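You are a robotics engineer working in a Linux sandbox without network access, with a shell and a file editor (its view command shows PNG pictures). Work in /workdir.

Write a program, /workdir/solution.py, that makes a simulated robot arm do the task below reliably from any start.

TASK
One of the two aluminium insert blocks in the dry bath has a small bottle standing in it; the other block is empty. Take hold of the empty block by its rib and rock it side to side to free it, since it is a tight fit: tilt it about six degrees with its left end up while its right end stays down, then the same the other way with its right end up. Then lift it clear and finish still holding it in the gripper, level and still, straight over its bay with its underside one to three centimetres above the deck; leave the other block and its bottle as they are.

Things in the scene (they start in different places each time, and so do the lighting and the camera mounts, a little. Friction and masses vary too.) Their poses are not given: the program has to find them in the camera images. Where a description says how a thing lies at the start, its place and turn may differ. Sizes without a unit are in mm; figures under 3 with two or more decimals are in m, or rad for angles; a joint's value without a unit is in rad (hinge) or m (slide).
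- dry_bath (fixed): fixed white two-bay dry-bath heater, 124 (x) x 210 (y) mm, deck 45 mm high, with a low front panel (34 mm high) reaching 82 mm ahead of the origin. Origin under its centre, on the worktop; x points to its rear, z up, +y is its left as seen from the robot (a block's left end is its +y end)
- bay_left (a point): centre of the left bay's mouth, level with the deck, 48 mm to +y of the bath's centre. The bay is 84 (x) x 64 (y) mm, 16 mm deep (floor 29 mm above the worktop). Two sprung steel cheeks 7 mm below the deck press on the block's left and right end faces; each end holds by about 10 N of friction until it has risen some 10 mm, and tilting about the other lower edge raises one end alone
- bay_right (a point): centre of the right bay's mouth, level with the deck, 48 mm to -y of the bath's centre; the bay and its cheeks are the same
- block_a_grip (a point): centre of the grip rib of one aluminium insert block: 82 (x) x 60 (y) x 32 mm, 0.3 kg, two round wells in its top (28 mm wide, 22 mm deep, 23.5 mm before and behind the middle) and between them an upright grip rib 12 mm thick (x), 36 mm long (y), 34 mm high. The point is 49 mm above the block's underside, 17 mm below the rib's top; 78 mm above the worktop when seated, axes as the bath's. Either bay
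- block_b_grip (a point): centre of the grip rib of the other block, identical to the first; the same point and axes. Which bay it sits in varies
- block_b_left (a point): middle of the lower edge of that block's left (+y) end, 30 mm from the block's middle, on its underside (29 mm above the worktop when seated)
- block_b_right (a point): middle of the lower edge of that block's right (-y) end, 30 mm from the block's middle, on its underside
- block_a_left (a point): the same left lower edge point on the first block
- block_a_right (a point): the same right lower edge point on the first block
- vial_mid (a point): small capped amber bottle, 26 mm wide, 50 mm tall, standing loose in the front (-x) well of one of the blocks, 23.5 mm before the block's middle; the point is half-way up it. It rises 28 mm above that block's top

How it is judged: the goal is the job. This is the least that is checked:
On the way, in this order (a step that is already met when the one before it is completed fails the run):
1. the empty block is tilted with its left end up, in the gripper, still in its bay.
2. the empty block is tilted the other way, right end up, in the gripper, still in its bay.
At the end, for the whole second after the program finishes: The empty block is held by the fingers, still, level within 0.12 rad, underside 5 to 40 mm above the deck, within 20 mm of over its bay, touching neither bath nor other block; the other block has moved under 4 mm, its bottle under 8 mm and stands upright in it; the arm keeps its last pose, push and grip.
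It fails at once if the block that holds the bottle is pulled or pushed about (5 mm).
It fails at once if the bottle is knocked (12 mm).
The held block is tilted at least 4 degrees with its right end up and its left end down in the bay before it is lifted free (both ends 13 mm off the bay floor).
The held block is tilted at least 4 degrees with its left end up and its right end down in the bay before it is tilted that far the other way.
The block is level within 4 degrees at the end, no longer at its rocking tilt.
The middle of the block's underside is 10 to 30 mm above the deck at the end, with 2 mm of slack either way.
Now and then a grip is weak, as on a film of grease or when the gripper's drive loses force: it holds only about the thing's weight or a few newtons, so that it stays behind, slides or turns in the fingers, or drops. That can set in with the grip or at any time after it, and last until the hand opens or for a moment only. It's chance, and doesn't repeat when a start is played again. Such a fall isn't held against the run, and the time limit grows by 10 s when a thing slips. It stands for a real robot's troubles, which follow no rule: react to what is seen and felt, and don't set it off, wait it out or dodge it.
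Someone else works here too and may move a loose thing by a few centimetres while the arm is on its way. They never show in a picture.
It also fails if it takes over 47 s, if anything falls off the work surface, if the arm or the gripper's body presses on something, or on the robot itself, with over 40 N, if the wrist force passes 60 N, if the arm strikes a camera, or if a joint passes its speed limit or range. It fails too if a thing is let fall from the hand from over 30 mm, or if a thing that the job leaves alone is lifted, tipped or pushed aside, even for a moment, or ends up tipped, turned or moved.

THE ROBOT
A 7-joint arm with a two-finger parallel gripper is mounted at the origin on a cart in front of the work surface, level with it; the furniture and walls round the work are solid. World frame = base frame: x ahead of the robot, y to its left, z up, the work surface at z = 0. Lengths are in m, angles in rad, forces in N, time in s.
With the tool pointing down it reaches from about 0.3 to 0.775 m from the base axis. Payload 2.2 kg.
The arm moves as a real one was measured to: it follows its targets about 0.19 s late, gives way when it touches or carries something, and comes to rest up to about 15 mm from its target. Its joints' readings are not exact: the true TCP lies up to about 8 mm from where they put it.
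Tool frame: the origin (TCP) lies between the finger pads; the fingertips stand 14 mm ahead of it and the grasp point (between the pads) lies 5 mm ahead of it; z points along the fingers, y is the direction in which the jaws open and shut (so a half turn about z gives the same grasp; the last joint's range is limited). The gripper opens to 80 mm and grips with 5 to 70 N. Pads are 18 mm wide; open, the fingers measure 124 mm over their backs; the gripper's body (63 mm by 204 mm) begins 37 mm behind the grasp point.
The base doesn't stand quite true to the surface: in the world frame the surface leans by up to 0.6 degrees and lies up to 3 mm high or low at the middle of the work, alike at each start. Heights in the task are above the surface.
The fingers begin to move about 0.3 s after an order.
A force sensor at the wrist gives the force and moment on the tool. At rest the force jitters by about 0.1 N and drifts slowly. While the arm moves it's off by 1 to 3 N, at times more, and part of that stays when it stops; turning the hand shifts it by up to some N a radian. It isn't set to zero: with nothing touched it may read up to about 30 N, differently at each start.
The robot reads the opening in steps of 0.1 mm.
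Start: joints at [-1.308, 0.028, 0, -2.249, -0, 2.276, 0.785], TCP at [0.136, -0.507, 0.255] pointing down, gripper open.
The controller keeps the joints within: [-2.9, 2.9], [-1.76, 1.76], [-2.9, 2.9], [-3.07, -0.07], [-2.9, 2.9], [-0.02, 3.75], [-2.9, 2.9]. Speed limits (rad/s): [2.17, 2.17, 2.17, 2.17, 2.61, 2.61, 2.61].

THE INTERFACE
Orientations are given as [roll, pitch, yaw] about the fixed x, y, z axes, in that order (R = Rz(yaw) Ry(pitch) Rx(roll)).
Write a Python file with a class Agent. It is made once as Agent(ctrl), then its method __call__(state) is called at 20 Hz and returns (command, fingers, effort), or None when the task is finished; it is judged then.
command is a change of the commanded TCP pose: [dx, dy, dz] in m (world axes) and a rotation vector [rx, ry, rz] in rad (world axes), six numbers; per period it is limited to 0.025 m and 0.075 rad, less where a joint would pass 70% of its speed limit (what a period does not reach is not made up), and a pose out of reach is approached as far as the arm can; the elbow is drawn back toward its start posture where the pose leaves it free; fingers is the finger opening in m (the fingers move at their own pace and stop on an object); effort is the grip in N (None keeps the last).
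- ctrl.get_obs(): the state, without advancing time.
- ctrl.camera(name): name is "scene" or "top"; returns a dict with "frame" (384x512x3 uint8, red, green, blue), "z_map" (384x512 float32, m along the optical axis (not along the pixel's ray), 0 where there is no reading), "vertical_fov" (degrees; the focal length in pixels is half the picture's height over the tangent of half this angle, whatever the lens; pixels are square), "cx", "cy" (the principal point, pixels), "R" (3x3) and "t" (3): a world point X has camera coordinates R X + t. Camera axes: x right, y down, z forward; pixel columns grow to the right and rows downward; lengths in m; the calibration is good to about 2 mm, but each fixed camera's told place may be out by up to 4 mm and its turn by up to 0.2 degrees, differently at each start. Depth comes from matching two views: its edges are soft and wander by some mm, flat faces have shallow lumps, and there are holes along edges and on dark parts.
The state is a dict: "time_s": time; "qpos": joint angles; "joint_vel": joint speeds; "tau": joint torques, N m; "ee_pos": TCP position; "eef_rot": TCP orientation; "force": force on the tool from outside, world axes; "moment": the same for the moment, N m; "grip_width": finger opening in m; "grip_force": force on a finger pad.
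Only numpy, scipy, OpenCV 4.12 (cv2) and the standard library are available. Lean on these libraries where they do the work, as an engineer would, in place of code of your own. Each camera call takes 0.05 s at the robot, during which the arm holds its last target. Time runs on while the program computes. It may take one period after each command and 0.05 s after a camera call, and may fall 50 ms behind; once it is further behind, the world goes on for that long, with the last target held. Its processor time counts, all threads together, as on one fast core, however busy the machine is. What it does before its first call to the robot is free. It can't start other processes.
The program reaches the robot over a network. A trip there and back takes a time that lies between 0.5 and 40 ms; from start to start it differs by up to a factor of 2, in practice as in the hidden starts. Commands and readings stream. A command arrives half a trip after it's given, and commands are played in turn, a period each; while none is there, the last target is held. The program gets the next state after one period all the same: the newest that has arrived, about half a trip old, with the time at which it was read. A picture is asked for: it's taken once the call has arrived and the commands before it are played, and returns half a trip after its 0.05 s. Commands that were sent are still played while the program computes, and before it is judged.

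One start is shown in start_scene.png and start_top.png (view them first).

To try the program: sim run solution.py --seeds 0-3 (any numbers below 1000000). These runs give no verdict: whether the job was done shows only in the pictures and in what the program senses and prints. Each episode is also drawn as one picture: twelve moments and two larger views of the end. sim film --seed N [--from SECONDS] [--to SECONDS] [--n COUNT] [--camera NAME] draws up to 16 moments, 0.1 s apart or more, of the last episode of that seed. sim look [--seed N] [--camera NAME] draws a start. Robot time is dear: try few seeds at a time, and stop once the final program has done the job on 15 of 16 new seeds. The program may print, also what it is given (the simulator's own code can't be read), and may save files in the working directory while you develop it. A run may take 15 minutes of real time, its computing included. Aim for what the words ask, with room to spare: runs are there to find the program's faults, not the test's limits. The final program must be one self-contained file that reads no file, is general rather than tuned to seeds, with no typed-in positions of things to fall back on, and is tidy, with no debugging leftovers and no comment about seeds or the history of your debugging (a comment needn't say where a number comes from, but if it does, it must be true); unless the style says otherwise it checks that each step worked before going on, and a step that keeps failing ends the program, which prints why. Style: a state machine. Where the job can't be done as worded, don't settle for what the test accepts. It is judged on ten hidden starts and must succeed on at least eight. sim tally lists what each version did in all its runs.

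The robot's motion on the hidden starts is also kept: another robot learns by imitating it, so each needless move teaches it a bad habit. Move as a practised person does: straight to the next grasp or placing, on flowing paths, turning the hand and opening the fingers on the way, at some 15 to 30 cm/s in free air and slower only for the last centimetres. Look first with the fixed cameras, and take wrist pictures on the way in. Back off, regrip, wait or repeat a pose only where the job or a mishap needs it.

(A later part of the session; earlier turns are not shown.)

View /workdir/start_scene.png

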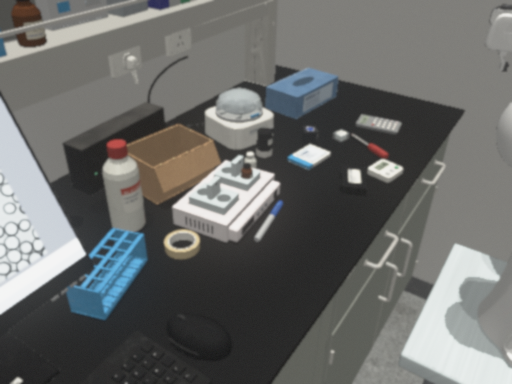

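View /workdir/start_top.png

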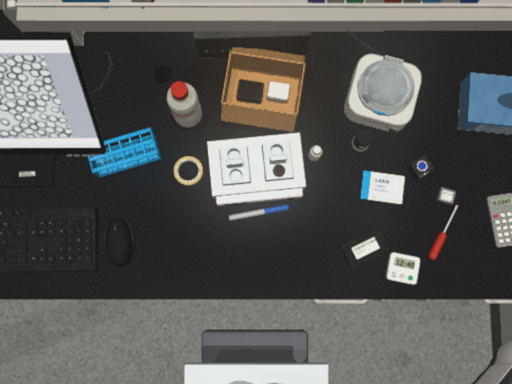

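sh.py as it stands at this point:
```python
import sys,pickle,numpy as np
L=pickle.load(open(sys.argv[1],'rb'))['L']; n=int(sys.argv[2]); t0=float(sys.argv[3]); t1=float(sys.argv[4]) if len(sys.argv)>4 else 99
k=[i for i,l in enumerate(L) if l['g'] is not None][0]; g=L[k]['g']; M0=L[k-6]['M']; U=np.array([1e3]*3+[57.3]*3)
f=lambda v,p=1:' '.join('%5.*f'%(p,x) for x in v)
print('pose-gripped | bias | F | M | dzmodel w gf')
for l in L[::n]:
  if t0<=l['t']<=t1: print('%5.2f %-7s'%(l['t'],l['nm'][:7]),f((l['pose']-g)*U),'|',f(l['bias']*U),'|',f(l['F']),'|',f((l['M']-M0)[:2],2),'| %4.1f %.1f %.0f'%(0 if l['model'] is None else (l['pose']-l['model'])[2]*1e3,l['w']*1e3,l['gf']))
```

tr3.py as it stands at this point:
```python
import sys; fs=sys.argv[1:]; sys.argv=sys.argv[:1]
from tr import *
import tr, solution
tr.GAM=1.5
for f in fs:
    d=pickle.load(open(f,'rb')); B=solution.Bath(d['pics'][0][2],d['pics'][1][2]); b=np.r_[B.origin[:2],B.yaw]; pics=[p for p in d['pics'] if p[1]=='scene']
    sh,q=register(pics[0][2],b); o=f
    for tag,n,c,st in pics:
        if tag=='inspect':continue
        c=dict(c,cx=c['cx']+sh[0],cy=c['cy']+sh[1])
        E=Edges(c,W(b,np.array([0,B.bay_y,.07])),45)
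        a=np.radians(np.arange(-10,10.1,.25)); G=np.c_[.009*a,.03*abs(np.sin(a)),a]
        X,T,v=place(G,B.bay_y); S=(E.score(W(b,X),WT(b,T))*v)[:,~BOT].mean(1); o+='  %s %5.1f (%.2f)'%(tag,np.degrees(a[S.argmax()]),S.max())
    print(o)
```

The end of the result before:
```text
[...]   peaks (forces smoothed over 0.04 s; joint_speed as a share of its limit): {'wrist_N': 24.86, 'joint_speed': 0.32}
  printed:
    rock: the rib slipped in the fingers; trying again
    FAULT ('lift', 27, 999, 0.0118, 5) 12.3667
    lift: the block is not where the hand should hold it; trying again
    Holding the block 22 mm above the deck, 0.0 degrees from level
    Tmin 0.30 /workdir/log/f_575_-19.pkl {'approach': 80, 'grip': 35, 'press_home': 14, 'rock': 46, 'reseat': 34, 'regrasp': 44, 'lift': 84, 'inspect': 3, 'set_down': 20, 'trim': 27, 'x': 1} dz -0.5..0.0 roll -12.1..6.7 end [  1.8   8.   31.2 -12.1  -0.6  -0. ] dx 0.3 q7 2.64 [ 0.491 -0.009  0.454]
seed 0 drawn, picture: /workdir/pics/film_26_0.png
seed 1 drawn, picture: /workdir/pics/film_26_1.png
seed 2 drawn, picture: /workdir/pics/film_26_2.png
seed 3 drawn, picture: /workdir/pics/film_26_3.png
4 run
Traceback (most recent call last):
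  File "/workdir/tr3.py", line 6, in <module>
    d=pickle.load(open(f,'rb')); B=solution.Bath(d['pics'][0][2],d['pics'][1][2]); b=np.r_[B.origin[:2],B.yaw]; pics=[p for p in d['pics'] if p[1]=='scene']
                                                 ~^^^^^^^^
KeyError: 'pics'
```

```bash
cd /workdir; sed -i 's/fs=sys.argv\[1:\]/FS=sys.argv[1:]/; s/for f in fs/for f in FS/' tr3.py; python tr3.py log/b_* log/a_4* log/a_541*; sed -i "s/l\['gf'\]))/l['gf']),'T %.2f'%l.get('T',0))/" sh.py; python sh.py log/f_545* 1 4.4 5.8; python sh.py log/f_575* 1 4.8 8.0;  python sh.py log/f_540* 3 5.5 15
```

```text
log/b_532_89.pkl  x   0.0 (0.35)  left   6.2 (0.27)  right  -3.0 (0.21)  x   3.5 (0.17)
log/b_540_-41.pkl  x   0.2 (0.34)  left   5.8 (0.29)  right  -8.8 (0.12)  x   2.8 (0.10)
log/b_544_4.pkl  x   0.0 (0.30)  left   5.5 (0.22)  right  -5.8 (0.26)  x   3.0 (0.11)
log/b_545_-11.pkl  x   0.0 (0.32)  left   6.0 (0.34)  right  -7.5 (0.24)  x   3.2 (0.12)
log/b_575_-19.pkl  x   0.2 (0.35)  left   9.2 (0.16)  right  -3.7 (0.10)  x   3.7 (0.17)
log/a_462_108.pkl  x   0.0 (0.29)  left   6.2 (0.35)  right  -5.0 (0.26)  x   2.8 (0.15)
log/a_488_-6.pkl  x   0.5 (0.29)  left   6.2 (0.18)  right  -5.8 (0.24)  x   3.0 (0.15)
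log/a_541_15.pkl  x   0.5 (0.27)  left   6.5 (0.11)  right  -3.0 (0.12)  x   2.8 (0.14)
pose-gripped | bias | F | M | dzmodel w gf
 4.42 grip     -3.3  -2.3  -0.5  -0.0   0.5   0.1 |   5.1  -0.2  -2.6  -0.3  -0.3   0.6 |  -0.2  -0.6  -0.2 | -0.00  0.03 |  0.0 52.1 0 T -0.08
 4.47 grip     -2.9  -2.7  -1.0  -0.1   0.5   0.1 |   5.1   0.1  -2.2  -0.2  -0.3   0.6 |  -0.1   0.1   0.1 | -0.01  0.00 |  0.0 50.3 0 T -0.04
 4.52 grip     -2.4  -2.8  -1.0  -0.1   0.4   0.1 |   5.1   0.3  -1.9  -0.2  -0.3   0.6 |  -0.3  -0.2   0.8 | -0.02  0.02 |  0.0 46.5 0 T 0.03
 4.57 grip     -1.9  -2.6  -0.7  -0.2   0.3   0.2 |   4.9   0.6  -1.6  -0.1  -0.4   0.6 |   0.6   0.2   0.2 |  0.00  0.02 |  0.0 41.9 0 T 0.01
 4.62 grip     -1.3  -2.2  -0.4  -0.2   0.2   0.2 |   4.7   0.8  -1.4  -0.0  -0.4   0.6 |   0.5  -0.3   0.6 |  0.00  0.01 |  0.0 37.1 0 T 0.01
 4.67 grip     -1.0  -1.6  -0.1  -0.2   0.1   0.2 |   4.4   0.8  -1.2   0.1  -0.4   0.6 |   0.3   0.1   0.2 |  0.00  0.00 |  0.0 32.2 0 T -0.02
 4.72 grip     -0.9  -0.9  -0.0  -0.2   0.1   0.2 |   4.4   0.8  -1.2   0.1  -0.4   0.6 |   0.5  -0.2   0.2 |  0.03  0.02 |  0.0 27.1 0 T -0.02
 4.77 grip     -0.9  -0.4  -0.0  -0.1   0.1   0.2 |   4.4   0.8  -1.2   0.1  -0.4   0.6 |   0.3   0.3  -0.3 |  0.02  0.03 |  0.0 22.2 0 T -0.01
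 4.82 grip     -1.1  -0.0  -0.1  -0.0   0.2   0.2 |   4.4   0.8  -1.2   0.1  -0.4   0.6 |   0.3   0.5  -0.3 |  0.03  0.02 |  0.0 17.1 0 T 0.06
 4.87 grip     -0.3   0.0   0.1   0.0   0.0   0.2 |   4.4   0.8  -1.2   0.1  -0.4   0.6 |   3.1   0.7  -1.8 |  0.10 -0.61 |  0.0 12.2 3 T 0.07
 4.92 grip      0.0  -0.2   0.1   0.0  -0.0   0.1 |   4.4   0.8  -1.2   0.1  -0.4   0.6 |   0.2   0.8  -0.4 |  0.29  0.02 |  0.0 11.6 70 T -0.02
 4.97 press_h   0.0   0.0   0.0   0.0   0.0   0.0 |   1.7  -0.2  -6.2   0.4  -0.2   0.6 |  -0.2   0.1   0.9 |  0.05  0.07 |  0.0 11.6 70 T -0.07
 5.02 press_h   0.0   0.1  -0.1  -0.0   0.0  -0.0 |   1.7  -0.2 -12.2   0.4  -0.2   0.6 |   0.3  -0.1   0.9 | -0.03 -0.03 | -0.1 11.6 70 T -0.01
 5.07 press_h   0.1   0.0  -0.2  -0.0   0.0  -0.1 |   1.6  -0.2 -13.3   0.4  -0.2   0.6 |  -1.0  -0.1   2.1 |  0.04  0.13 | -0.2 11.7 52 T -0.02
 5.12 reseat    0.1  -0.0  -0.4  -0.1   0.0  -0.1 |   1.5  -0.2 -14.5   0.4  -0.2   0.6 |  -0.5  -0.0   0.8 |  0.06  0.11 | -0.5 12.0 13 T -0.06
 5.17 reseat    0.1  -0.2  -1.3  -0.1  -0.0  -0.1 |   1.5  -0.2 -15.8   0.4  -0.2   0.6 |  -0.5  -0.2   0.7 |  0.02  0.05 | -1.3 12.0 10 T -0.07
 5.22 reseat    0.1  -0.4  -2.8  -0.2  -0.1  -0.1 |   1.5  -0.2 -17.1   0.4  -0.2   0.6 |   0.3  -0.1   0.1 |  0.03 -0.02 | -2.9 12.0 10 T -0.06
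 5.27 reseat    0.0  -0.5  -4.7  -0.2  -0.1  -0.1 |   1.5  -0.2 -18.4   0.4  -0.2   0.6 |   0.6   0.2   0.7 |  0.04 -0.06 | -4.8 12.0 10 T -0.02
 5.32 reseat    0.1  -0.7  -6.6  -0.2  -0.1  -0.1 |   0.7  -0.2 -16.5   0.4  -0.2   0.6 | -14.7  -1.8  37.1 | -0.30  3.13 | -6.7 12.0 29 T -0.05
 5.37 reseat    0.1  -0.6  -6.6  -0.2  -0.2  -0.1 |  -0.5  -0.2 -13.7   0.4  -0.2   0.6 |  -5.9  -1.9  11.1 | -0.39  1.18 | -6.7 11.6 87 T -0.06
 5.42 reseat    0.0  -0.6  -6.6  -0.2  -0.1  -0.2 |  -1.2  -0.2 -13.2   0.4  -0.2   0.6 |  -5.6  -1.8  10.7 | -0.32  1.12 | -6.7 11.6 87 T -0.04
 5.47 reseat    0.2  -0.6  -6.4  -0.2  -0.2  -0.1 |  -1.5  -0.2 -13.5   0.5  -0.2   0.6 |  -0.2  -0.2   2.0 |  0.00  0.07 | -6.5 13.1 0 T -0.05
 5.52 reseat    0.1  -0.5  -6.4  -0.2  -0.2   0.0 |  -1.7  -0.2 -16.3   0.5  -0.2   0.6 |  -2.0  -1.1   5.4 | -0.21  0.43 | -6.5 14.4 2 T -0.04
 5.57 reseat    0.1  -0.4  -6.4  -0.2  -0.1   0.1 |  -2.0  -0.2 -18.7   0.5  -0.2   0.6 |  -3.6  -1.6   7.1 | -0.36  0.74 | -6.5 14.6 4 T -0.01
 5.62 reseat    0.1  -0.4  -6.4  -0.1  -0.1   0.1 |  -2.5  -0.2 -20.9   0.5  -0.2   0.6 |  -4.3  -1.9   8.7 | -0.38  0.91 | -6.5 14.8 4 T -0.01
 5.67 reseat    0.1  -0.4  -6.5  -0.1  -0.1   0.2 |  -3.0  -0.2 -22.7   0.6  -0.2   0.6 |  -4.6  -1.9  10.6 | -0.37  1.01 | -6.6 14.9 5 T -0.04
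 5.72 reseat    0.0  -0.4  -6.5  -0.1  -0.1   0.2 |  -3.5  -0.2 -24.2   0.6  -0.2   0.6 |  -4.9  -1.9  12.7 | -0.38  1.05 | -6.6 14.9 6 T -0.04
 5.77 reseat    0.0  -0.4  -6.6  -0.1  -0.1   0.2 |  -4.2  -0.2 -25.3   0.6  -0.2   0.6 |  -5.7  -2.4  14.9 | -0.46  1.25 | -6.7 14.9 7 T -0.05
pose-gripped | bias | F | M | dzmodel w gf
 4.82 grip      0.6   0.0   0.2   0.1  -0.1   0.2 |   5.6   0.0  -0.6  -0.4  -0.6  -0.3 |  -0.0   0.3  -0.0 |  0.03  0.01 |  0.0 17.1 0 T 0.01
 4.87 grip      0.4   0.0   0.1   0.1  -0.1   0.2 |   5.6   0.0  -0.6  -0.4  -0.6  -0.3 | -17.0   0.9  16.2 |  0.03  3.83 |  0.0 12.2 9 T 0.09
 4.92 grip      0.0   0.0  -0.0   0.0  -0.0   0.1 |   5.6   0.0  -0.6  -0.4  -0.6  -0.3 |  -2.4  -0.5   2.3 | -0.13  0.49 |  0.0 11.6 70 T 0.08
 4.97 press_h   0.0   0.0   0.0   0.0   0.0   0.0 |   4.1  -0.2  -5.0   0.2  -0.9   0.1 |  -2.4   0.0   3.1 |  0.06  0.48 |  0.0 11.6 70 T -0.03
 5.02 press_h   0.0   0.0   0.0  -0.0   0.0  -0.1 |   3.8  -0.2 -10.6   0.2  -0.9   0.1 |  -2.3  -0.1   3.1 |  0.06  0.48 | -0.0 11.6 70 T -0.08
 5.07 press_h  -0.0   0.0  -0.0  -0.1   0.0  -0.1 |   3.5  -0.2 -11.3   0.2  -0.9   0.1 |  -2.7  -0.2   4.8 |  0.11  0.62 | -0.1 11.6 70 T -0.13
 5.12 press_h  -0.0   0.0  -0.1  -0.1   0.0  -0.2 |   3.1  -0.2 -11.5   0.2  -0.9   0.1 |  -3.9  -0.1   8.1 |  0.14  0.86 | -0.1 11.6 70 T -0.17
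 5.17 press_h  -0.0   0.0  -0.1  -0.2   0.0  -0.2 |   2.6  -0.2 -11.3   0.2  -0.9   0.1 |  -5.1  -0.1  10.2 |  0.17  1.11 | -0.2 11.6 70 T -0.19
 5.22 press_h  -0.0   0.0  -0.1  -0.2   0.0  -0.2 |   1.9  -0.2 -10.9   0.2  -0.9   0.1 |  -5.5  -0.3  10.7 |  0.19  1.17 | -0.2 11.6 70 T -0.23
 5.27 press_h  -0.0   0.0  -0.1  -0.3   0.0  -0.2 |   1.3  -0.2 -10.4   0.2  -0.9   0.1 |  -5.4  -0.2  10.6 |  0.21  1.17 | -0.2 11.6 70 T -0.26
 5.32 rock     -0.0   0.0  -0.1  -0.3   0.0  -0.2 |   0.7  -0.2  -9.9   0.5  -0.9   0.3 |  -5.4  -0.2  10.7 |  0.22  1.16 |  0.0 11.6 70 T -0.27
 5.37 rock     -0.0   0.0  -0.1  -0.3   0.0  -0.2 |   0.1  -0.2  -9.4   0.5  -0.9   0.3 |  -5.3  -0.1  10.4 |  0.23  1.14 |  0.0 11.6 70 T -0.26
 5.42 rock     -0.0   0.0  -0.1  -0.3   0.1  -0.2 |  -0.5  -0.2  -9.1   0.5  -0.9   0.3 |  -5.2  -0.1  10.0 |  0.22  1.10 |  0.0 11.6 70 T -0.25
 5.47 rock     -0.0   0.0  -0.1  -0.3   0.1  -0.2 |  -1.1  -0.2  -8.7   0.5  -0.9   0.3 |  -5.1  -0.1   9.7 |  0.20  1.07 |  0.0 11.6 70 T -0.24
 5.52 rock     -0.0   0.0  -0.0  -0.3   0.1  -0.2 |  -1.7  -0.2  -8.5   0.5  -0.9   0.3 |  -4.8  -0.1   9.3 |  0.17  1.01 |  0.0 11.6 70 T -0.21
 5.57 rock     -0.0   0.0  -0.0  -0.2   0.1  -0.2 |  -2.3  -0.2  -8.3   0.4  -0.9   0.3 |  -4.3  -0.2   9.0 |  0.14  0.94 | -0.0 11.6 70 T -0.19
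 5.62 rock     -0.0   0.0  -0.0  -0.1   0.0  -0.2 |  -2.7  -0.2  -8.1   0.4  -0.9   0.3 |  -3.8  -0.1   8.6 |  0.08  0.87 | -0.0 11.6 70 T -0.15
 5.67 rock     -0.1   0.0  -0.0   0.0  -0.0  -0.2 |  -3.2  -0.2  -8.0   0.4  -0.9   0.3 |  -3.4   0.0   8.4 |  0.04  0.79 | -0.1 11.6 70 T -0.08
 5.72 rock     -0.1   0.0  -0.0   0.2  -0.0  -0.1 |  -3.5  -0.2  -8.0   0.4  -0.9   0.3 |  -3.0   0.2   8.3 | -0.09  0.71 | -0.2 11.6 70 T 0.05
 5.77 rock     -0.1   0.0  -0.0   0.5  -0.1  -0.1 |  -3.9  -0.2  -8.0   0.4  -0.9   0.3 |  -2.5  -0.1   7.9 | -0.25  0.65 | -0.3 11.6 70 T 0.17
 5.82 rock     -0.1  -0.0  -0.0   0.7  -0.1  -0.1 |  -4.1  -0.2  -8.0   0.4  -0.9   0.3 |  -1.9  -0.6   7.3 | -0.47  0.59 | -0.4 11.6 70 T 0.27
 5.87 rock     -0.1  -0.3   0.1   1.0  -0.1  -0.1 |  -4.4  -0.2  -8.1   0.4  -0.9   0.3 |  -2.2   0.3   8.1 | -0.44  0.63 | -0.5 11.6 70 T 0.42
 5.92 rock     -0.1  -0.7   0.3   1.4  -0.1  -0.1 |  -4.6  -0.2  -8.1   0.4  -0.9   0.3 |  -2.6   1.0   7.4 | -0.25  0.58 | -0.5 11.6 70 T 0.49
 5.97 rock     -0.1  -1.0   0.5   1.8  -0.1  -0.1 |  -4.9  -0.2  -8.3   0.5  -0.9   0.3 |  -1.5   0.7   7.4 | -0.35  0.51 | -0.5 11.6 70 T 0.48
 6.02 rock     -0.1  -1.5   0.7   2.3  -0.1  -0.1 |  -5.1  -0.2  -8.4   0.6  -0.9   0.3 |  -1.8   0.2   7.4 | -0.38  0.54 | -0.5 11.6 70 T 0.46
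 6.07 rock     -0.1  -2.0   1.0   2.9  -0.1  -0.1 |  -5.3  -0.2  -8.5   0.6  -0.9   0.3 |  -1.4  -0.0   7.4 | -0.39  0.48 | -0.5 11.6 70 T 0.40
 6.12 rock     -0.2  -2.6   1.2   3.5  -0.1  -0.1 |  -5.4  -0.2  -8.5   0.7  -0.9   0.3 |  -1.2   0.2   8.0 | -0.28  0.53 | -0.5 11.6 70 T 0.35
 6.17 rock     -0.2  -3.1   1.5   4.1  -0.2  -0.1 |  -5.6  -0.2  -8.5   0.8  -0.9   0.3 |  -1.5   0.4   8.1 | -0.24  0.53 | -0.5 11.6 70 T 0.32
 6.22 rock     -0.2  -3.6   1.7   4.6  -0.2  -0.1 |  -5.8  -0.2  -8.5   0.8  -0.9   0.3 |  -1.9   0.9   8.0 | -0.19  0.54 | -0.5 11.6 70 T 0.35
 6.27 rock     -0.2  -4.1   2.0   5.1  -0.2  -0.1 |  -6.0  -0.2  -8.5   0.9  -0.9   0.3 |  -1.5   1.4   8.1 | -0.20  0.53 | -0.5 11.6 70 T 0.44
 6.32 rock     -0.3  -4.4   2.1   5.4  -0.2  -0.1 |  -6.2  -0.2  -8.5   0.9  -0.9   0.3 |  -1.3   1.1   7.9 | -0.19  0.51 | -0.5 11.6 70 T 0.46
 6.37 rock     -0.3  -4.6   2.2   5.7  -0.3  -0.1 |  -6.3  -0.2  -8.5   0.9  -0.9   0.3 |  -1.0   1.2   7.8 | -0.21  0.49 | -0.5 11.6 70 T 0.44
 6.42 rock     -0.3  -4.7   2.3   5.8  -0.3  -0.2 |  -6.3  -0.2  -9.1   0.9  -0.9   0.3 |   1.6   1.8   1.9 |  0.25 -0.16 | -0.5 11.7 52 T 0.30
 6.47 reseat   -0.4  -4.4   1.7   6.0  -0.4  -0.3 |  -6.0  -0.2 -10.3   0.9  -0.9   0.3 |   2.7   0.9   0.7 |  0.13 -0.50 | -1.2 11.9 24 T 0.10
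 6.52 reseat   -0.5  -4.1   0.9   6.1  -0.5  -0.3 |  -5.7  -0.2 -11.5   0.9  -0.9   0.3 |   2.4   1.0   1.0 |  0.11 -0.52 | -2.0 11.9 22 T 0.08
 6.57 reseat   -0.6  -4.0   0.2   6.2  -0.6  -0.3 |  -5.4  -0.2 -12.7   0.9  -0.9   0.3 |   2.7   1.1   1.6 |  0.08 -0.51 | -2.8 11.9 22 T 0.13
 6.62 reseat   -0.6  -3.9  -0.4   6.2  -0.6  -0.4 |  -5.1  -0.2 -13.8   0.9  -0.9   0.3 |   2.8   1.0   2.1 |  0.03 -0.48 | -3.3 11.9 22 T 0.16
 6.67 reseat   -0.6  -3.9  -0.9   6.3  -0.6  -0.4 |  -4.8  -0.2 -14.9   0.9  -0.9   0.3 |   2.7   0.8   2.0 | -0.02 -0.41 | -3.9 11.9 22 T 0.18
 6.72 reseat   -0.6  -3.8  -1.5   6.3  -0.7  -0.4 |  -4.5  -0.2 -15.9   0.9  -0.9   0.3 |   2.5   0.3   2.1 | -0.07 -0.41 | -4.5 11.9 22 T 0.16
 6.77 reseat   -0.5  -3.8  -1.9   6.4  -0.7  -0.4 |  -4.2  -0.2 -16.6   0.8  -0.9   0.3 |   1.7   1.0   6.3 |  0.02 -0.06 | -5.0 11.6 70 T 0.17
 6.82 reseat   -0.7  -3.7  -2.2   6.4  -0.7  -0.4 |  -4.1  -0.2 -17.3   0.7  -0.9   0.3 |   0.7  -0.3   1.1 | -0.17 -0.09 | -5.2 13.2 0 T 0.14
 6.87 reseat   -1.4  -3.8  -3.4   6.4  -0.6  -0.3 |  -3.9  -0.2 -20.6   0.7  -0.9   0.3 |   1.6  -0.0   1.3 | -0.09 -0.27 | -6.5 14.4 1 T 0.09
 6.92 reseat   -1.7  -4.0  -4.7   6.4  -0.5  -0.3 |  -3.7  -0.2 -23.9   0.6  -0.9   0.3 |   2.3  -0.0   1.8 | -0.06 -0.32 | -7.8 14.8 1 T 0.07
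 6.97 reseat   -1.7  -4.3  -6.0   6.4  -0.6  -0.3 |  -3.5  -0.2 -27.1   0.5  -0.9   0.3 |   2.0   0.6   1.7 | -0.06 -0.31 | -9.0 14.9 1 T 0.11
 7.02 reseat   -1.7  -4.4  -7.0   6.3  -0.6  -0.3 |  -3.5  -0.2 -29.4   0.4  -0.9   0.3 |  -3.4  -0.3  12.3 |  0.07  0.86 | -10.0 14.9 8 T 0.02
 7.07 reseat   -1.8  -4.3  -7.1   6.2  -0.6  -0.2 |  -4.0  -0.2 -30.5   0.4  -0.9   0.3 |  -4.6  -0.3  14.9 |  0.16  1.02 | -10.1 15.1 9 T -0.18
 7.12 reseat   -1.8  -4.3  -7.2   6.0  -0.6  -0.1 |  -4.6  -0.2 -31.3   0.3  -0.9   0.3 |  -5.2  -0.2  16.9 |  0.15  1.21 | -10.1 15.1 10 T -0.21
 7.17 reseat   -1.8  -4.2  -7.3   5.6  -0.6  -0.0 |  -5.3  -0.2 -31.6   0.2  -0.9   0.3 |  -6.9  -0.4  19.3 |  0.23  1.50 | -10.0 15.1 12 T -0.25
 7.22 reseat   -1.8  -4.1  -7.3   5.1  -0.6   0.1 |  -6.1  -0.2 -31.6   0.1  -0.9   0.3 |  -7.3  -0.5  21.0 |  0.18  1.64 | -9.8 15.1 13 T -0.30
 7.27 reseat   -1.8  -3.9  -7.4   4.4  -0.6   0.1 |  -7.0  -0.2 -31.3  -0.0  -0.9   0.3 |  -7.7  -0.8  22.3 |  0.08  1.70 | -9.6 15.1 13 T -0.28
 7.32 reseat   -1.8  -3.6  -7.4   3.6  -0.6   0.1 |  -7.9  -0.2 -30.8  -0.2  -0.9   0.3 |  -8.0  -1.3  23.4 | -0.05  1.69 | -9.3 15.1 14 T -0.26
 7.37 reseat   -1.8  -3.4  -7.5   2.8  -0.7   0.1 |  -8.8  -0.2 -30.1  -0.3  -0.9   0.3 |  -7.2  -1.8  23.9 | -0.22  1.63 | -8.9 15.1 14 T -0.22
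 7.42 reseat   -1.8  -3.1  -7.4   1.9  -0.8   0.0 |  -9.7  -0.2 -29.5  -0.4  -0.9   0.3 |  -6.7  -2.1  23.6 | -0.41  1.51 | -8.5 15.1 12 T -0.11
 7.47 reseat   -1.8  -2.9  -7.4   1.2  -1.0   0.0 | -10.4  -0.2 -28.8  -0.5  -0.9   0.3 |  -6.0  -2.3  23.9 | -0.51  1.41 | -8.1 14.9 13 T -0.03
 7.52 reseat   -1.8  -2.7  -7.4   0.6  -1.1  -0.0 | -11.0  -0.2 -28.3  -0.5  -0.9   0.3 |  -4.8  -2.1  22.3 | -0.41  1.23 | -7.8 14.9 12 T -0.04
 7.57 reseat   -1.8  -2.6  -7.4   0.2  -1.2  -0.0 | -11.6  -0.2 -27.9  -0.6  -0.9   0.3 |  -4.5  -2.6  22.1 | -0.47  1.14 | -7.5 14.9 12 T -0.08
 7.62 reseat   -1.8  -2.5  -7.4  -0.1  -1.3   0.0 | -12.1  -0.2 -27.5  -0.6  -0.9   0.3 |  -4.2  -2.3  21.9 | -0.41  1.02 | -7.4 14.9 12 T -0.11
 7.67 reseat   -1.8  -2.5  -7.3  -0.2  -1.3   0.0 | -10.1   2.3 -30.0  -0.8   0.4   0.1 |  -3.8  -2.3  21.6 | -0.36  0.96 | -7.3 15.1 13 T -0.13
 7.72 reseat   -1.9  -2.5  -7.3  -0.3  -1.4   0.0 |  -9.4   2.2 -28.6  -0.8   0.4   0.1 |  -3.4  -1.9  21.3 | -0.25  0.90 | -7.3 15.1 13 T -0.16
 7.77 reseat   -1.9  -2.5  -7.3  -0.3  -1.5   0.0 |  -7.7   1.9 -25.5  -0.8   0.3   0.1 |  -2.8  -1.6  20.6 | -0.24  0.78 | -7.3 15.1 13 T -0.15
 7.82 reseat   -1.8  -2.5  -7.3  -0.3  -1.5   0.0 |  -5.2   1.5 -20.9  -0.7   0.1   0.0 |  -2.6  -1.6  19.6 | -0.21  0.74 | -7.2 15.1 12 T -0.13
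 7.87 reseat   -1.8  -2.5  -7.2  -0.3  -1.5   0.0 |  -2.3   1.1 -15.5  -0.7  -0.1  -0.1 |  -2.0  -1.5  17.6 | -0.18  0.64 | -7.2 15.1 12 T -0.15
 7.92 reseat   -1.8  -2.5  -7.2  -0.3  -1.5   0.0 |   0.7   0.7 -10.2  -0.6  -0.3  -0.1 |  -1.1  -1.2  14.7 | -0.14  0.44 | -7.1 15.1 11 T -0.14
 7.97 reseat   -1.7  -2.5  -7.1  -0.3  -1.5   0.0 |   3.2   0.3  -5.6  -0.5  -0.4  -0.2 |   0.0  -0.7  11.2 | -0.09  0.21 | -7.0 15.1 9 T -0.11
pose-gripped | bias | F | M | dzmodel w gf
 5.59 rock      0.3   0.1  -0.6  -0.2  -0.1  -0.1 |  -1.7  -0.1 -10.4   0.6  -0.0   0.6 |  -2.2  -0.8  10.5 | -0.12  0.81 |  0.0 11.6 70 T -0.10
 5.74 rock      0.4   0.1  -0.5   0.0   0.0  -0.1 |  -2.4  -0.1  -9.4   0.6  -0.0   0.6 |  -1.8  -1.0   9.4 | -0.29  0.76 | -0.1 11.6 70 T 0.03
 5.89 rock      0.4   0.1  -0.6   0.7   0.2   0.0 |  -3.4  -0.1  -9.4   0.6  -0.0   0.6 |  -3.3  -2.3   8.5 | -0.52  0.72 | -0.5 12.2 70 T 0.01
 6.04 rock      0.4  -0.0  -0.9   2.0   0.2   0.1 |  -4.5  -0.1  -9.2   0.7  -0.0   0.6 |  -2.8  -0.5   7.8 | -0.22  0.67 | -1.4 12.2 70 T 0.14
 6.19 reseat    0.4  -0.6  -0.7   3.7   0.1  -0.0 |  -5.6  -0.1  -9.4   0.7  -0.0   0.6 |  -3.0   0.1   8.4 | -0.43  0.62 | -2.0 11.6 70 T 0.43
 6.34 reseat    0.3  -1.4  -0.3   4.5   0.1  -0.1 |  -6.4  -0.1  -9.8   0.7  -0.0   0.6 |  -2.0   0.7   7.2 | -0.37  0.43 | -1.9 11.6 70 T 0.43
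 6.49 reseat   -0.8  -1.6  -1.4   4.7   0.1   0.1 |  -6.6  -0.1 -14.3   0.8  -0.0   0.6 |   0.9   0.6   0.6 | -0.01 -0.33 | -3.2 14.4 70 T 0.19
 6.64 reseat   -1.2  -1.5  -3.0   5.0  -0.2   0.3 |  -6.1  -0.1 -24.3   0.8  -0.0   0.6 |   1.8   0.4   1.7 | -0.06 -0.36 | -4.9 14.9 70 T 0.14
 6.79 reseat   -1.2  -2.0  -8.0   4.9  -0.4   0.2 |  -6.0  -0.1 -31.6   0.6  -0.0   0.6 |  -8.8  -3.4  25.7 | -0.52  1.70 | -9.8 15.1 70 T -0.07
 6.94 reseat   -1.5  -1.7  -8.1   3.6  -0.8   0.4 |  -8.4  -0.1 -30.4   0.1  -0.0   0.6 |  -6.0  -2.8  23.1 | -0.42  1.28 | -9.3 15.1 70 T -0.22
 7.09 reseat   -1.6  -1.2  -8.1   1.6  -1.3   0.3 | -10.1  -0.1 -28.7  -0.4  -0.0   0.6 |  -4.4  -3.6  23.3 | -0.60  1.01 | -8.4 15.2 70 T -0.26
 7.24 reseat   -1.5  -0.8  -7.9   0.4  -1.7   0.3 | -11.5  -0.1 -26.9  -0.7  -0.0   0.6 |  -2.6  -3.2  21.4 | -0.70  0.78 | -7.6 15.1 70 T -0.04
 7.39 reseat   -1.5  -0.7  -7.9  -0.0  -1.9   0.4 |  -7.4   0.7 -25.0  -1.3   1.4   0.3 |  -2.0  -3.1  20.8 | -0.58  0.65 | -7.4 15.1 70 T -0.11
 7.54 reseat   -1.4  -0.7  -7.7  -0.1  -1.9   0.4 |   0.1   0.6 -10.4  -0.5   0.2   0.5 |  -1.2  -2.1  15.1 | -0.45  0.55 | -7.1 15.1 70 T -0.07
 7.69 reseat   -1.1  -0.6  -7.3  -0.1  -2.0   0.4 |   4.5   0.5  -1.7  -0.1  -0.4   0.6 |  -1.9  -0.6   5.6 | -0.18  0.70 | -6.7 15.1 70 T -0.01
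 7.84 regrasp  -0.6  -0.5  -6.7  -0.1  -2.0   0.4 |   4.6   0.5  -1.5  -0.1  -0.5   0.6 |  -0.3   0.0  -0.1 | -0.03  0.19 | -6.2 15.1 0 T 0.03
 7.99 regrasp   1.6   0.2  -5.1   0.0  -2.3   0.4 |   4.6   0.5  -1.5  -0.1  -0.5   0.6 |  -2.3  -0.6  -1.2 | -0.10  0.54 | -4.7 15.1 70 T -0.00
 8.14 regrasp   1.7   0.2  -5.0   0.0  -2.3   0.4 |   4.6   0.5  -1.5  -0.1  -0.5   0.6 |  -0.5  -0.3   0.0 | -0.01  0.13 | -4.6 16.7 0 T -0.04
 8.29 regrasp   2.9   0.6  -4.1   0.1  -2.4   0.4 |   4.6   0.5  -1.5  -0.1  -0.5   0.6 |   0.1   0.0  -0.0 | -0.02  0.09 | -3.7 29.9 0 T 0.00
 8.44 regrasp   3.3   0.7  -3.9   0.1  -2.5   0.4 |   2.5  -0.1   1.3  -0.0  -0.3   0.6 |  -0.1   0.0  -0.1 | -0.01  0.12 | -3.4 44.8 0 T -0.01
 8.59 regrasp   3.1   0.5  -2.3   0.1  -2.4   0.4 |   0.3  -0.7   3.5   0.0  -0.1   0.5 |   0.4   0.2  -0.5 | -0.01  0.08 | -1.8 51.6 0 T 0.03
 8.74 grip      0.3  -0.6   0.5   0.0  -1.1   0.3 |  -0.6  -0.9   4.7   0.1   0.1   0.5 |   0.2   0.2   0.4 | -0.00  0.10 |  1.0 46.5 0 T -0.01
 8.89 grip      0.2  -0.7   2.9   0.1  -0.6   0.2 |  -0.7  -0.9   4.6   0.3   0.4   0.5 |  -0.2  -0.2   0.2 | -0.01  0.05 |  3.4 32.2 0 T -0.00
 9.04 grip      0.1  -0.7   3.5   0.2  -0.2   0.1 |  -0.7  -0.9   4.6   0.3   0.4   0.5 |  -0.2  -0.2   0.1 | -0.04  0.06 |  3.9 17.1 0 T -0.04
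 9.19 press_h   0.4  -0.6   3.7   0.2  -0.2   0.1 |  -0.9  -1.0  -9.5   0.4   0.9   0.4 |  -0.1  -0.3  -1.2 | -0.07  0.02 | -0.0 11.6 70 T 0.00
 9.34 press_h   0.3  -0.7   3.3   0.2  -0.1   0.1 |  -0.6  -1.0 -13.7   0.4   0.9   0.4 |   2.0   0.2   2.4 | -0.01 -0.36 | -0.5 11.9 70 T 0.04
 9.49 press_h   0.3  -0.8   1.1   0.2   0.0   0.0 |  -0.0  -1.0 -16.6   0.4   0.9   0.4 |   1.7   0.1   2.4 |  0.01 -0.44 | -2.6 11.9 70 T 0.03
 9.64 reseat    0.3  -1.1  -2.4   0.1   0.3   0.0 |   0.7  -1.0 -19.6   0.4   0.9   0.4 |   2.4  -0.2   2.6 | -0.01 -0.42 | -6.2 11.9 70 T -0.01
 9.79 reseat    0.4  -1.2  -5.8   0.1   0.4  -0.0 |   1.3  -1.0 -22.6   0.4   0.9   0.4 |   0.8   0.2   2.4 |  0.00 -0.36 | -9.6 11.9 70 T 0.01
 9.94 reseat    0.3  -1.2  -7.4   0.1   0.5  -0.0 |   0.2  -1.0 -23.5   0.4   0.9   0.4 | -10.6  -1.2  15.3 | -0.34  2.25 | -11.2 13.2 70 T 0.04
10.09 reseat   -0.6  -1.2  -7.4   0.1   0.5   0.1 |  -2.8  -1.0 -27.1   0.5   0.9   0.4 |  -7.4  -1.2  12.9 | -0.26  1.53 | -11.2 14.8 70 T 0.00
10.24 reseat   -0.7  -1.2  -7.5   0.2   0.6   0.1 |  -5.2  -1.0 -30.2   0.5   0.9   0.4 |  -6.0  -1.3  15.0 | -0.31  1.20 | -11.3 14.9 70 T 0.03
10.39 reseat   -0.8  -1.2  -7.7   0.2   0.5   0.1 |  -7.1  -1.0 -32.3   0.5   0.9   0.4 |  -6.2  -1.8  19.1 | -0.43  1.29 | -11.4 14.9 70 T 0.01
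10.54 reseat   -0.9  -1.2  -7.8   0.3   0.4   0.1 |  -9.4  -1.0 -31.7   0.5   0.9   0.4 |  -6.2  -2.5  22.3 | -0.57  1.34 | -11.5 14.9 70 T 0.00
10.69 reseat   -1.1  -1.2  -7.8   0.3   0.1   0.1 | -11.4  -1.0 -30.5   0.5   0.9   0.4 |  -4.7  -2.5  22.0 | -0.56  1.03 | -11.6 14.9 70 T -0.03
10.84 reseat   -1.2  -1.2  -7.8   0.4  -0.1   0.1 |  -9.9  -0.4 -26.8   0.2   0.8   0.4 |  -3.6  -2.4  20.5 | -0.55  0.78 | -11.6 14.9 70 T -0.03
10.99 reseat   -1.2  -1.2  -7.7   0.4  -0.2   0.1 |  -5.6  -0.7 -12.0   0.2   0.6   0.4 |  -2.4  -1.7  16.7 | -0.44  0.52 | -11.6 14.9 70 T 0.03
11.14 reseat   -1.0  -1.2  -7.4   0.4  -0.2   0.1 |  -1.2  -0.9   2.8   0.2   0.3   0.5 |   0.5  -0.1   5.2 | -0.07 -0.12 | -11.2 14.9 70 T 0.03
11.29 regrasp  -0.6  -1.1  -6.5   0.5  -0.3   0.2 |  -0.7  -0.9   4.7   0.2   0.3   0.5 |  -0.5  -0.2  -0.3 | -0.04  0.06 | -10.3 14.9 0 T 0.02
11.44 regrasp   1.1  -0.9  -2.3   0.5  -0.7   0.2 |  -0.7  -0.9   4.7   0.2   0.3   0.5 |   0.1  -0.4  -0.9 | -0.02  0.04 | -6.2 14.9 0 T -0.04
11.59 regrasp   1.7  -0.8   0.9   0.6  -0.8   0.2 |  -0.7  -0.9   4.7   0.2   0.3   0.5 |  -0.6   0.2  -0.2 | -0.05  0.14 | -3.0 14.9 70 T 0.03
11.74 regrasp   1.8  -0.7   1.4   0.6  -0.8   0.2 |  -0.7  -0.9   4.7   0.2   0.3   0.5 |   0.0   0.1  -0.0 | -0.03  0.04 | -2.5 25.1 0 T 0.03
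11.89 regrasp   1.9  -0.8   1.4   0.6  -0.8   0.2 |  -1.6  -1.0   5.0   0.2   0.5   0.5 |   0.2  -0.0  -0.0 | -0.03  0.03 | -2.5 39.9 0 T -0.00
12.04 regrasp   0.7  -1.1   1.2   0.5  -0.4   0.2 |  -2.7  -1.2   5.4   0.1   0.6   0.5 |  -0.1  -0.2  -0.3 | -0.04  0.05 | -2.7 51.0 0 T -0.01
12.19 grip     -0.8  -1.2   1.4   0.4  -0.0   0.2 |  -2.9  -1.1   5.8   0.1   0.7   0.4 |  -0.1  -0.1   0.1 | -0.02  0.04 | -2.4 50.3 0 T -0.02
12.34 grip     -0.8  -1.0   2.2   0.4   0.0   0.1 |  -2.4  -1.0   5.9   0.1   0.8   0.4 |  -0.1   0.1   0.2 | -0.02  0.02 | -1.6 37.1 0 T 0.01
12.49 grip     -0.3  -1.0   2.8   0.4   0.1   0.1 |  -2.3  -0.9   5.9   0.1   0.8   0.4 |  -0.1   0.2   0.2 | -0.03  0.02 | -1.0 22.2 0 T 0.02
12.64 press_h   0.3  -1.1   3.3   0.4   0.1  -0.0 |  -1.9  -0.5  -1.4   0.1   1.0   0.5 |   0.4   0.5  -1.5 |  0.11 -0.07 |  0.0 11.6 70 T 0.02
12.79 press_h   0.2  -1.1   3.2   0.4   0.2  -0.1 |  -1.6  -0.5 -11.2   0.1   1.0   0.5 |   0.2   0.4   0.4 |  0.05 -0.07 | -0.1 11.7 70 T -0.00
12.94 press_h   0.0  -1.6   1.3   0.3   0.3  -0.1 |  -1.0  -0.5 -14.8   0.1   1.0   0.5 |   2.6  -0.2   1.1 |  0.01 -0.54 | -2.1 12.0 70 T -0.06
13.09 reseat    0.1  -2.6  -2.6   0.2   0.6  -0.2 |  -0.1  -0.5 -18.5   0.1   1.0   0.5 |   2.7   0.2   0.9 |  0.00 -0.59 | -6.0 12.0 70 T -0.03
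13.24 reseat    0.1  -2.9  -6.7   0.1   0.9  -0.2 |   0.8  -0.5 -22.1   0.1   1.0   0.5 |   1.8  -0.1   0.7 | -0.01 -0.49 | -10.1 12.0 70 T -0.00
13.39 reseat   -0.1  -2.1  -7.4   0.1   0.9  -0.1 |  -0.6  -0.5 -22.3   0.2   1.0   0.5 | -10.6  -3.4  16.0 | -0.74  2.35 | -10.8 13.5 70 T -0.06
13.54 reseat   -0.9  -2.2  -7.3   0.1   1.0  -0.0 |  -3.4  -0.5 -26.1   0.3   1.0   0.5 |  -7.0  -2.3  12.4 | -0.49  1.40 | -10.8 14.8 70 T -0.04
13.69 reseat   -1.1  -2.2  -7.4   0.2   1.0   0.0 |  -5.6  -0.5 -29.5   0.3   1.0   0.5 |  -5.3  -2.7  14.6 | -0.59  1.06 | -10.8 14.9 70 T -0.05
13.84 reseat   -1.2  -2.2  -7.6   0.2   1.0   0.0 |  -7.4  -0.5 -31.7   0.4   1.0   0.5 |  -5.9  -3.4  19.0 | -0.69  1.17 | -11.0 14.9 70 T -0.09
13.99 reseat   -1.3  -2.2  -7.7   0.3   0.8  -0.0 |  -9.7  -0.5 -31.1   0.4   1.0   0.5 |  -6.6  -3.7  22.7 | -0.77  1.29 | -11.1 14.9 70 T -0.07
14.14 reseat   -1.4  -2.2  -7.8   0.4   0.5  -0.0 | -11.7  -0.5 -29.9   0.4   1.0   0.5 |  -5.1  -3.1  21.5 | -0.70  1.03 | -11.1 14.9 70 T -0.03
14.29 reseat   -1.5  -2.2  -7.8   0.5   0.3  -0.0 | -10.1   0.5 -26.6   0.3   0.8   0.4 |  -3.7  -2.8  20.5 | -0.62  0.76 | -11.1 14.9 70 T -0.03
14.44 reseat   -1.5  -2.2  -7.7   0.5   0.2  -0.0 |  -6.5  -0.2 -11.4   0.2   0.8   0.4 |  -2.3  -2.4  16.6 | -0.53  0.45 | -11.1 14.9 70 T -0.04
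14.59 reseat   -1.4  -2.2  -7.3   0.5   0.2  -0.0 |  -2.9  -0.9   3.9   0.1   0.8   0.4 |   0.0  -1.0   5.5 | -0.24  0.01 | -10.7 14.9 70 T -0.01
14.74 regrasp  -1.2  -2.1  -6.5   0.5   0.1  -0.0 |  -2.4  -1.0   5.9   0.1   0.8   0.4 |  -0.1  -0.4  -0.3 | -0.04  0.01 | -9.9 14.9 0 T -0.05
14.89 regrasp  -0.7  -2.0  -1.8   0.5   0.1  -0.0 |  -2.4  -1.0   5.9   0.1   0.8   0.4 |  -0.0  -0.7  -0.2 | -0.03  0.01 | -5.2 14.9 0 T -0.07
```

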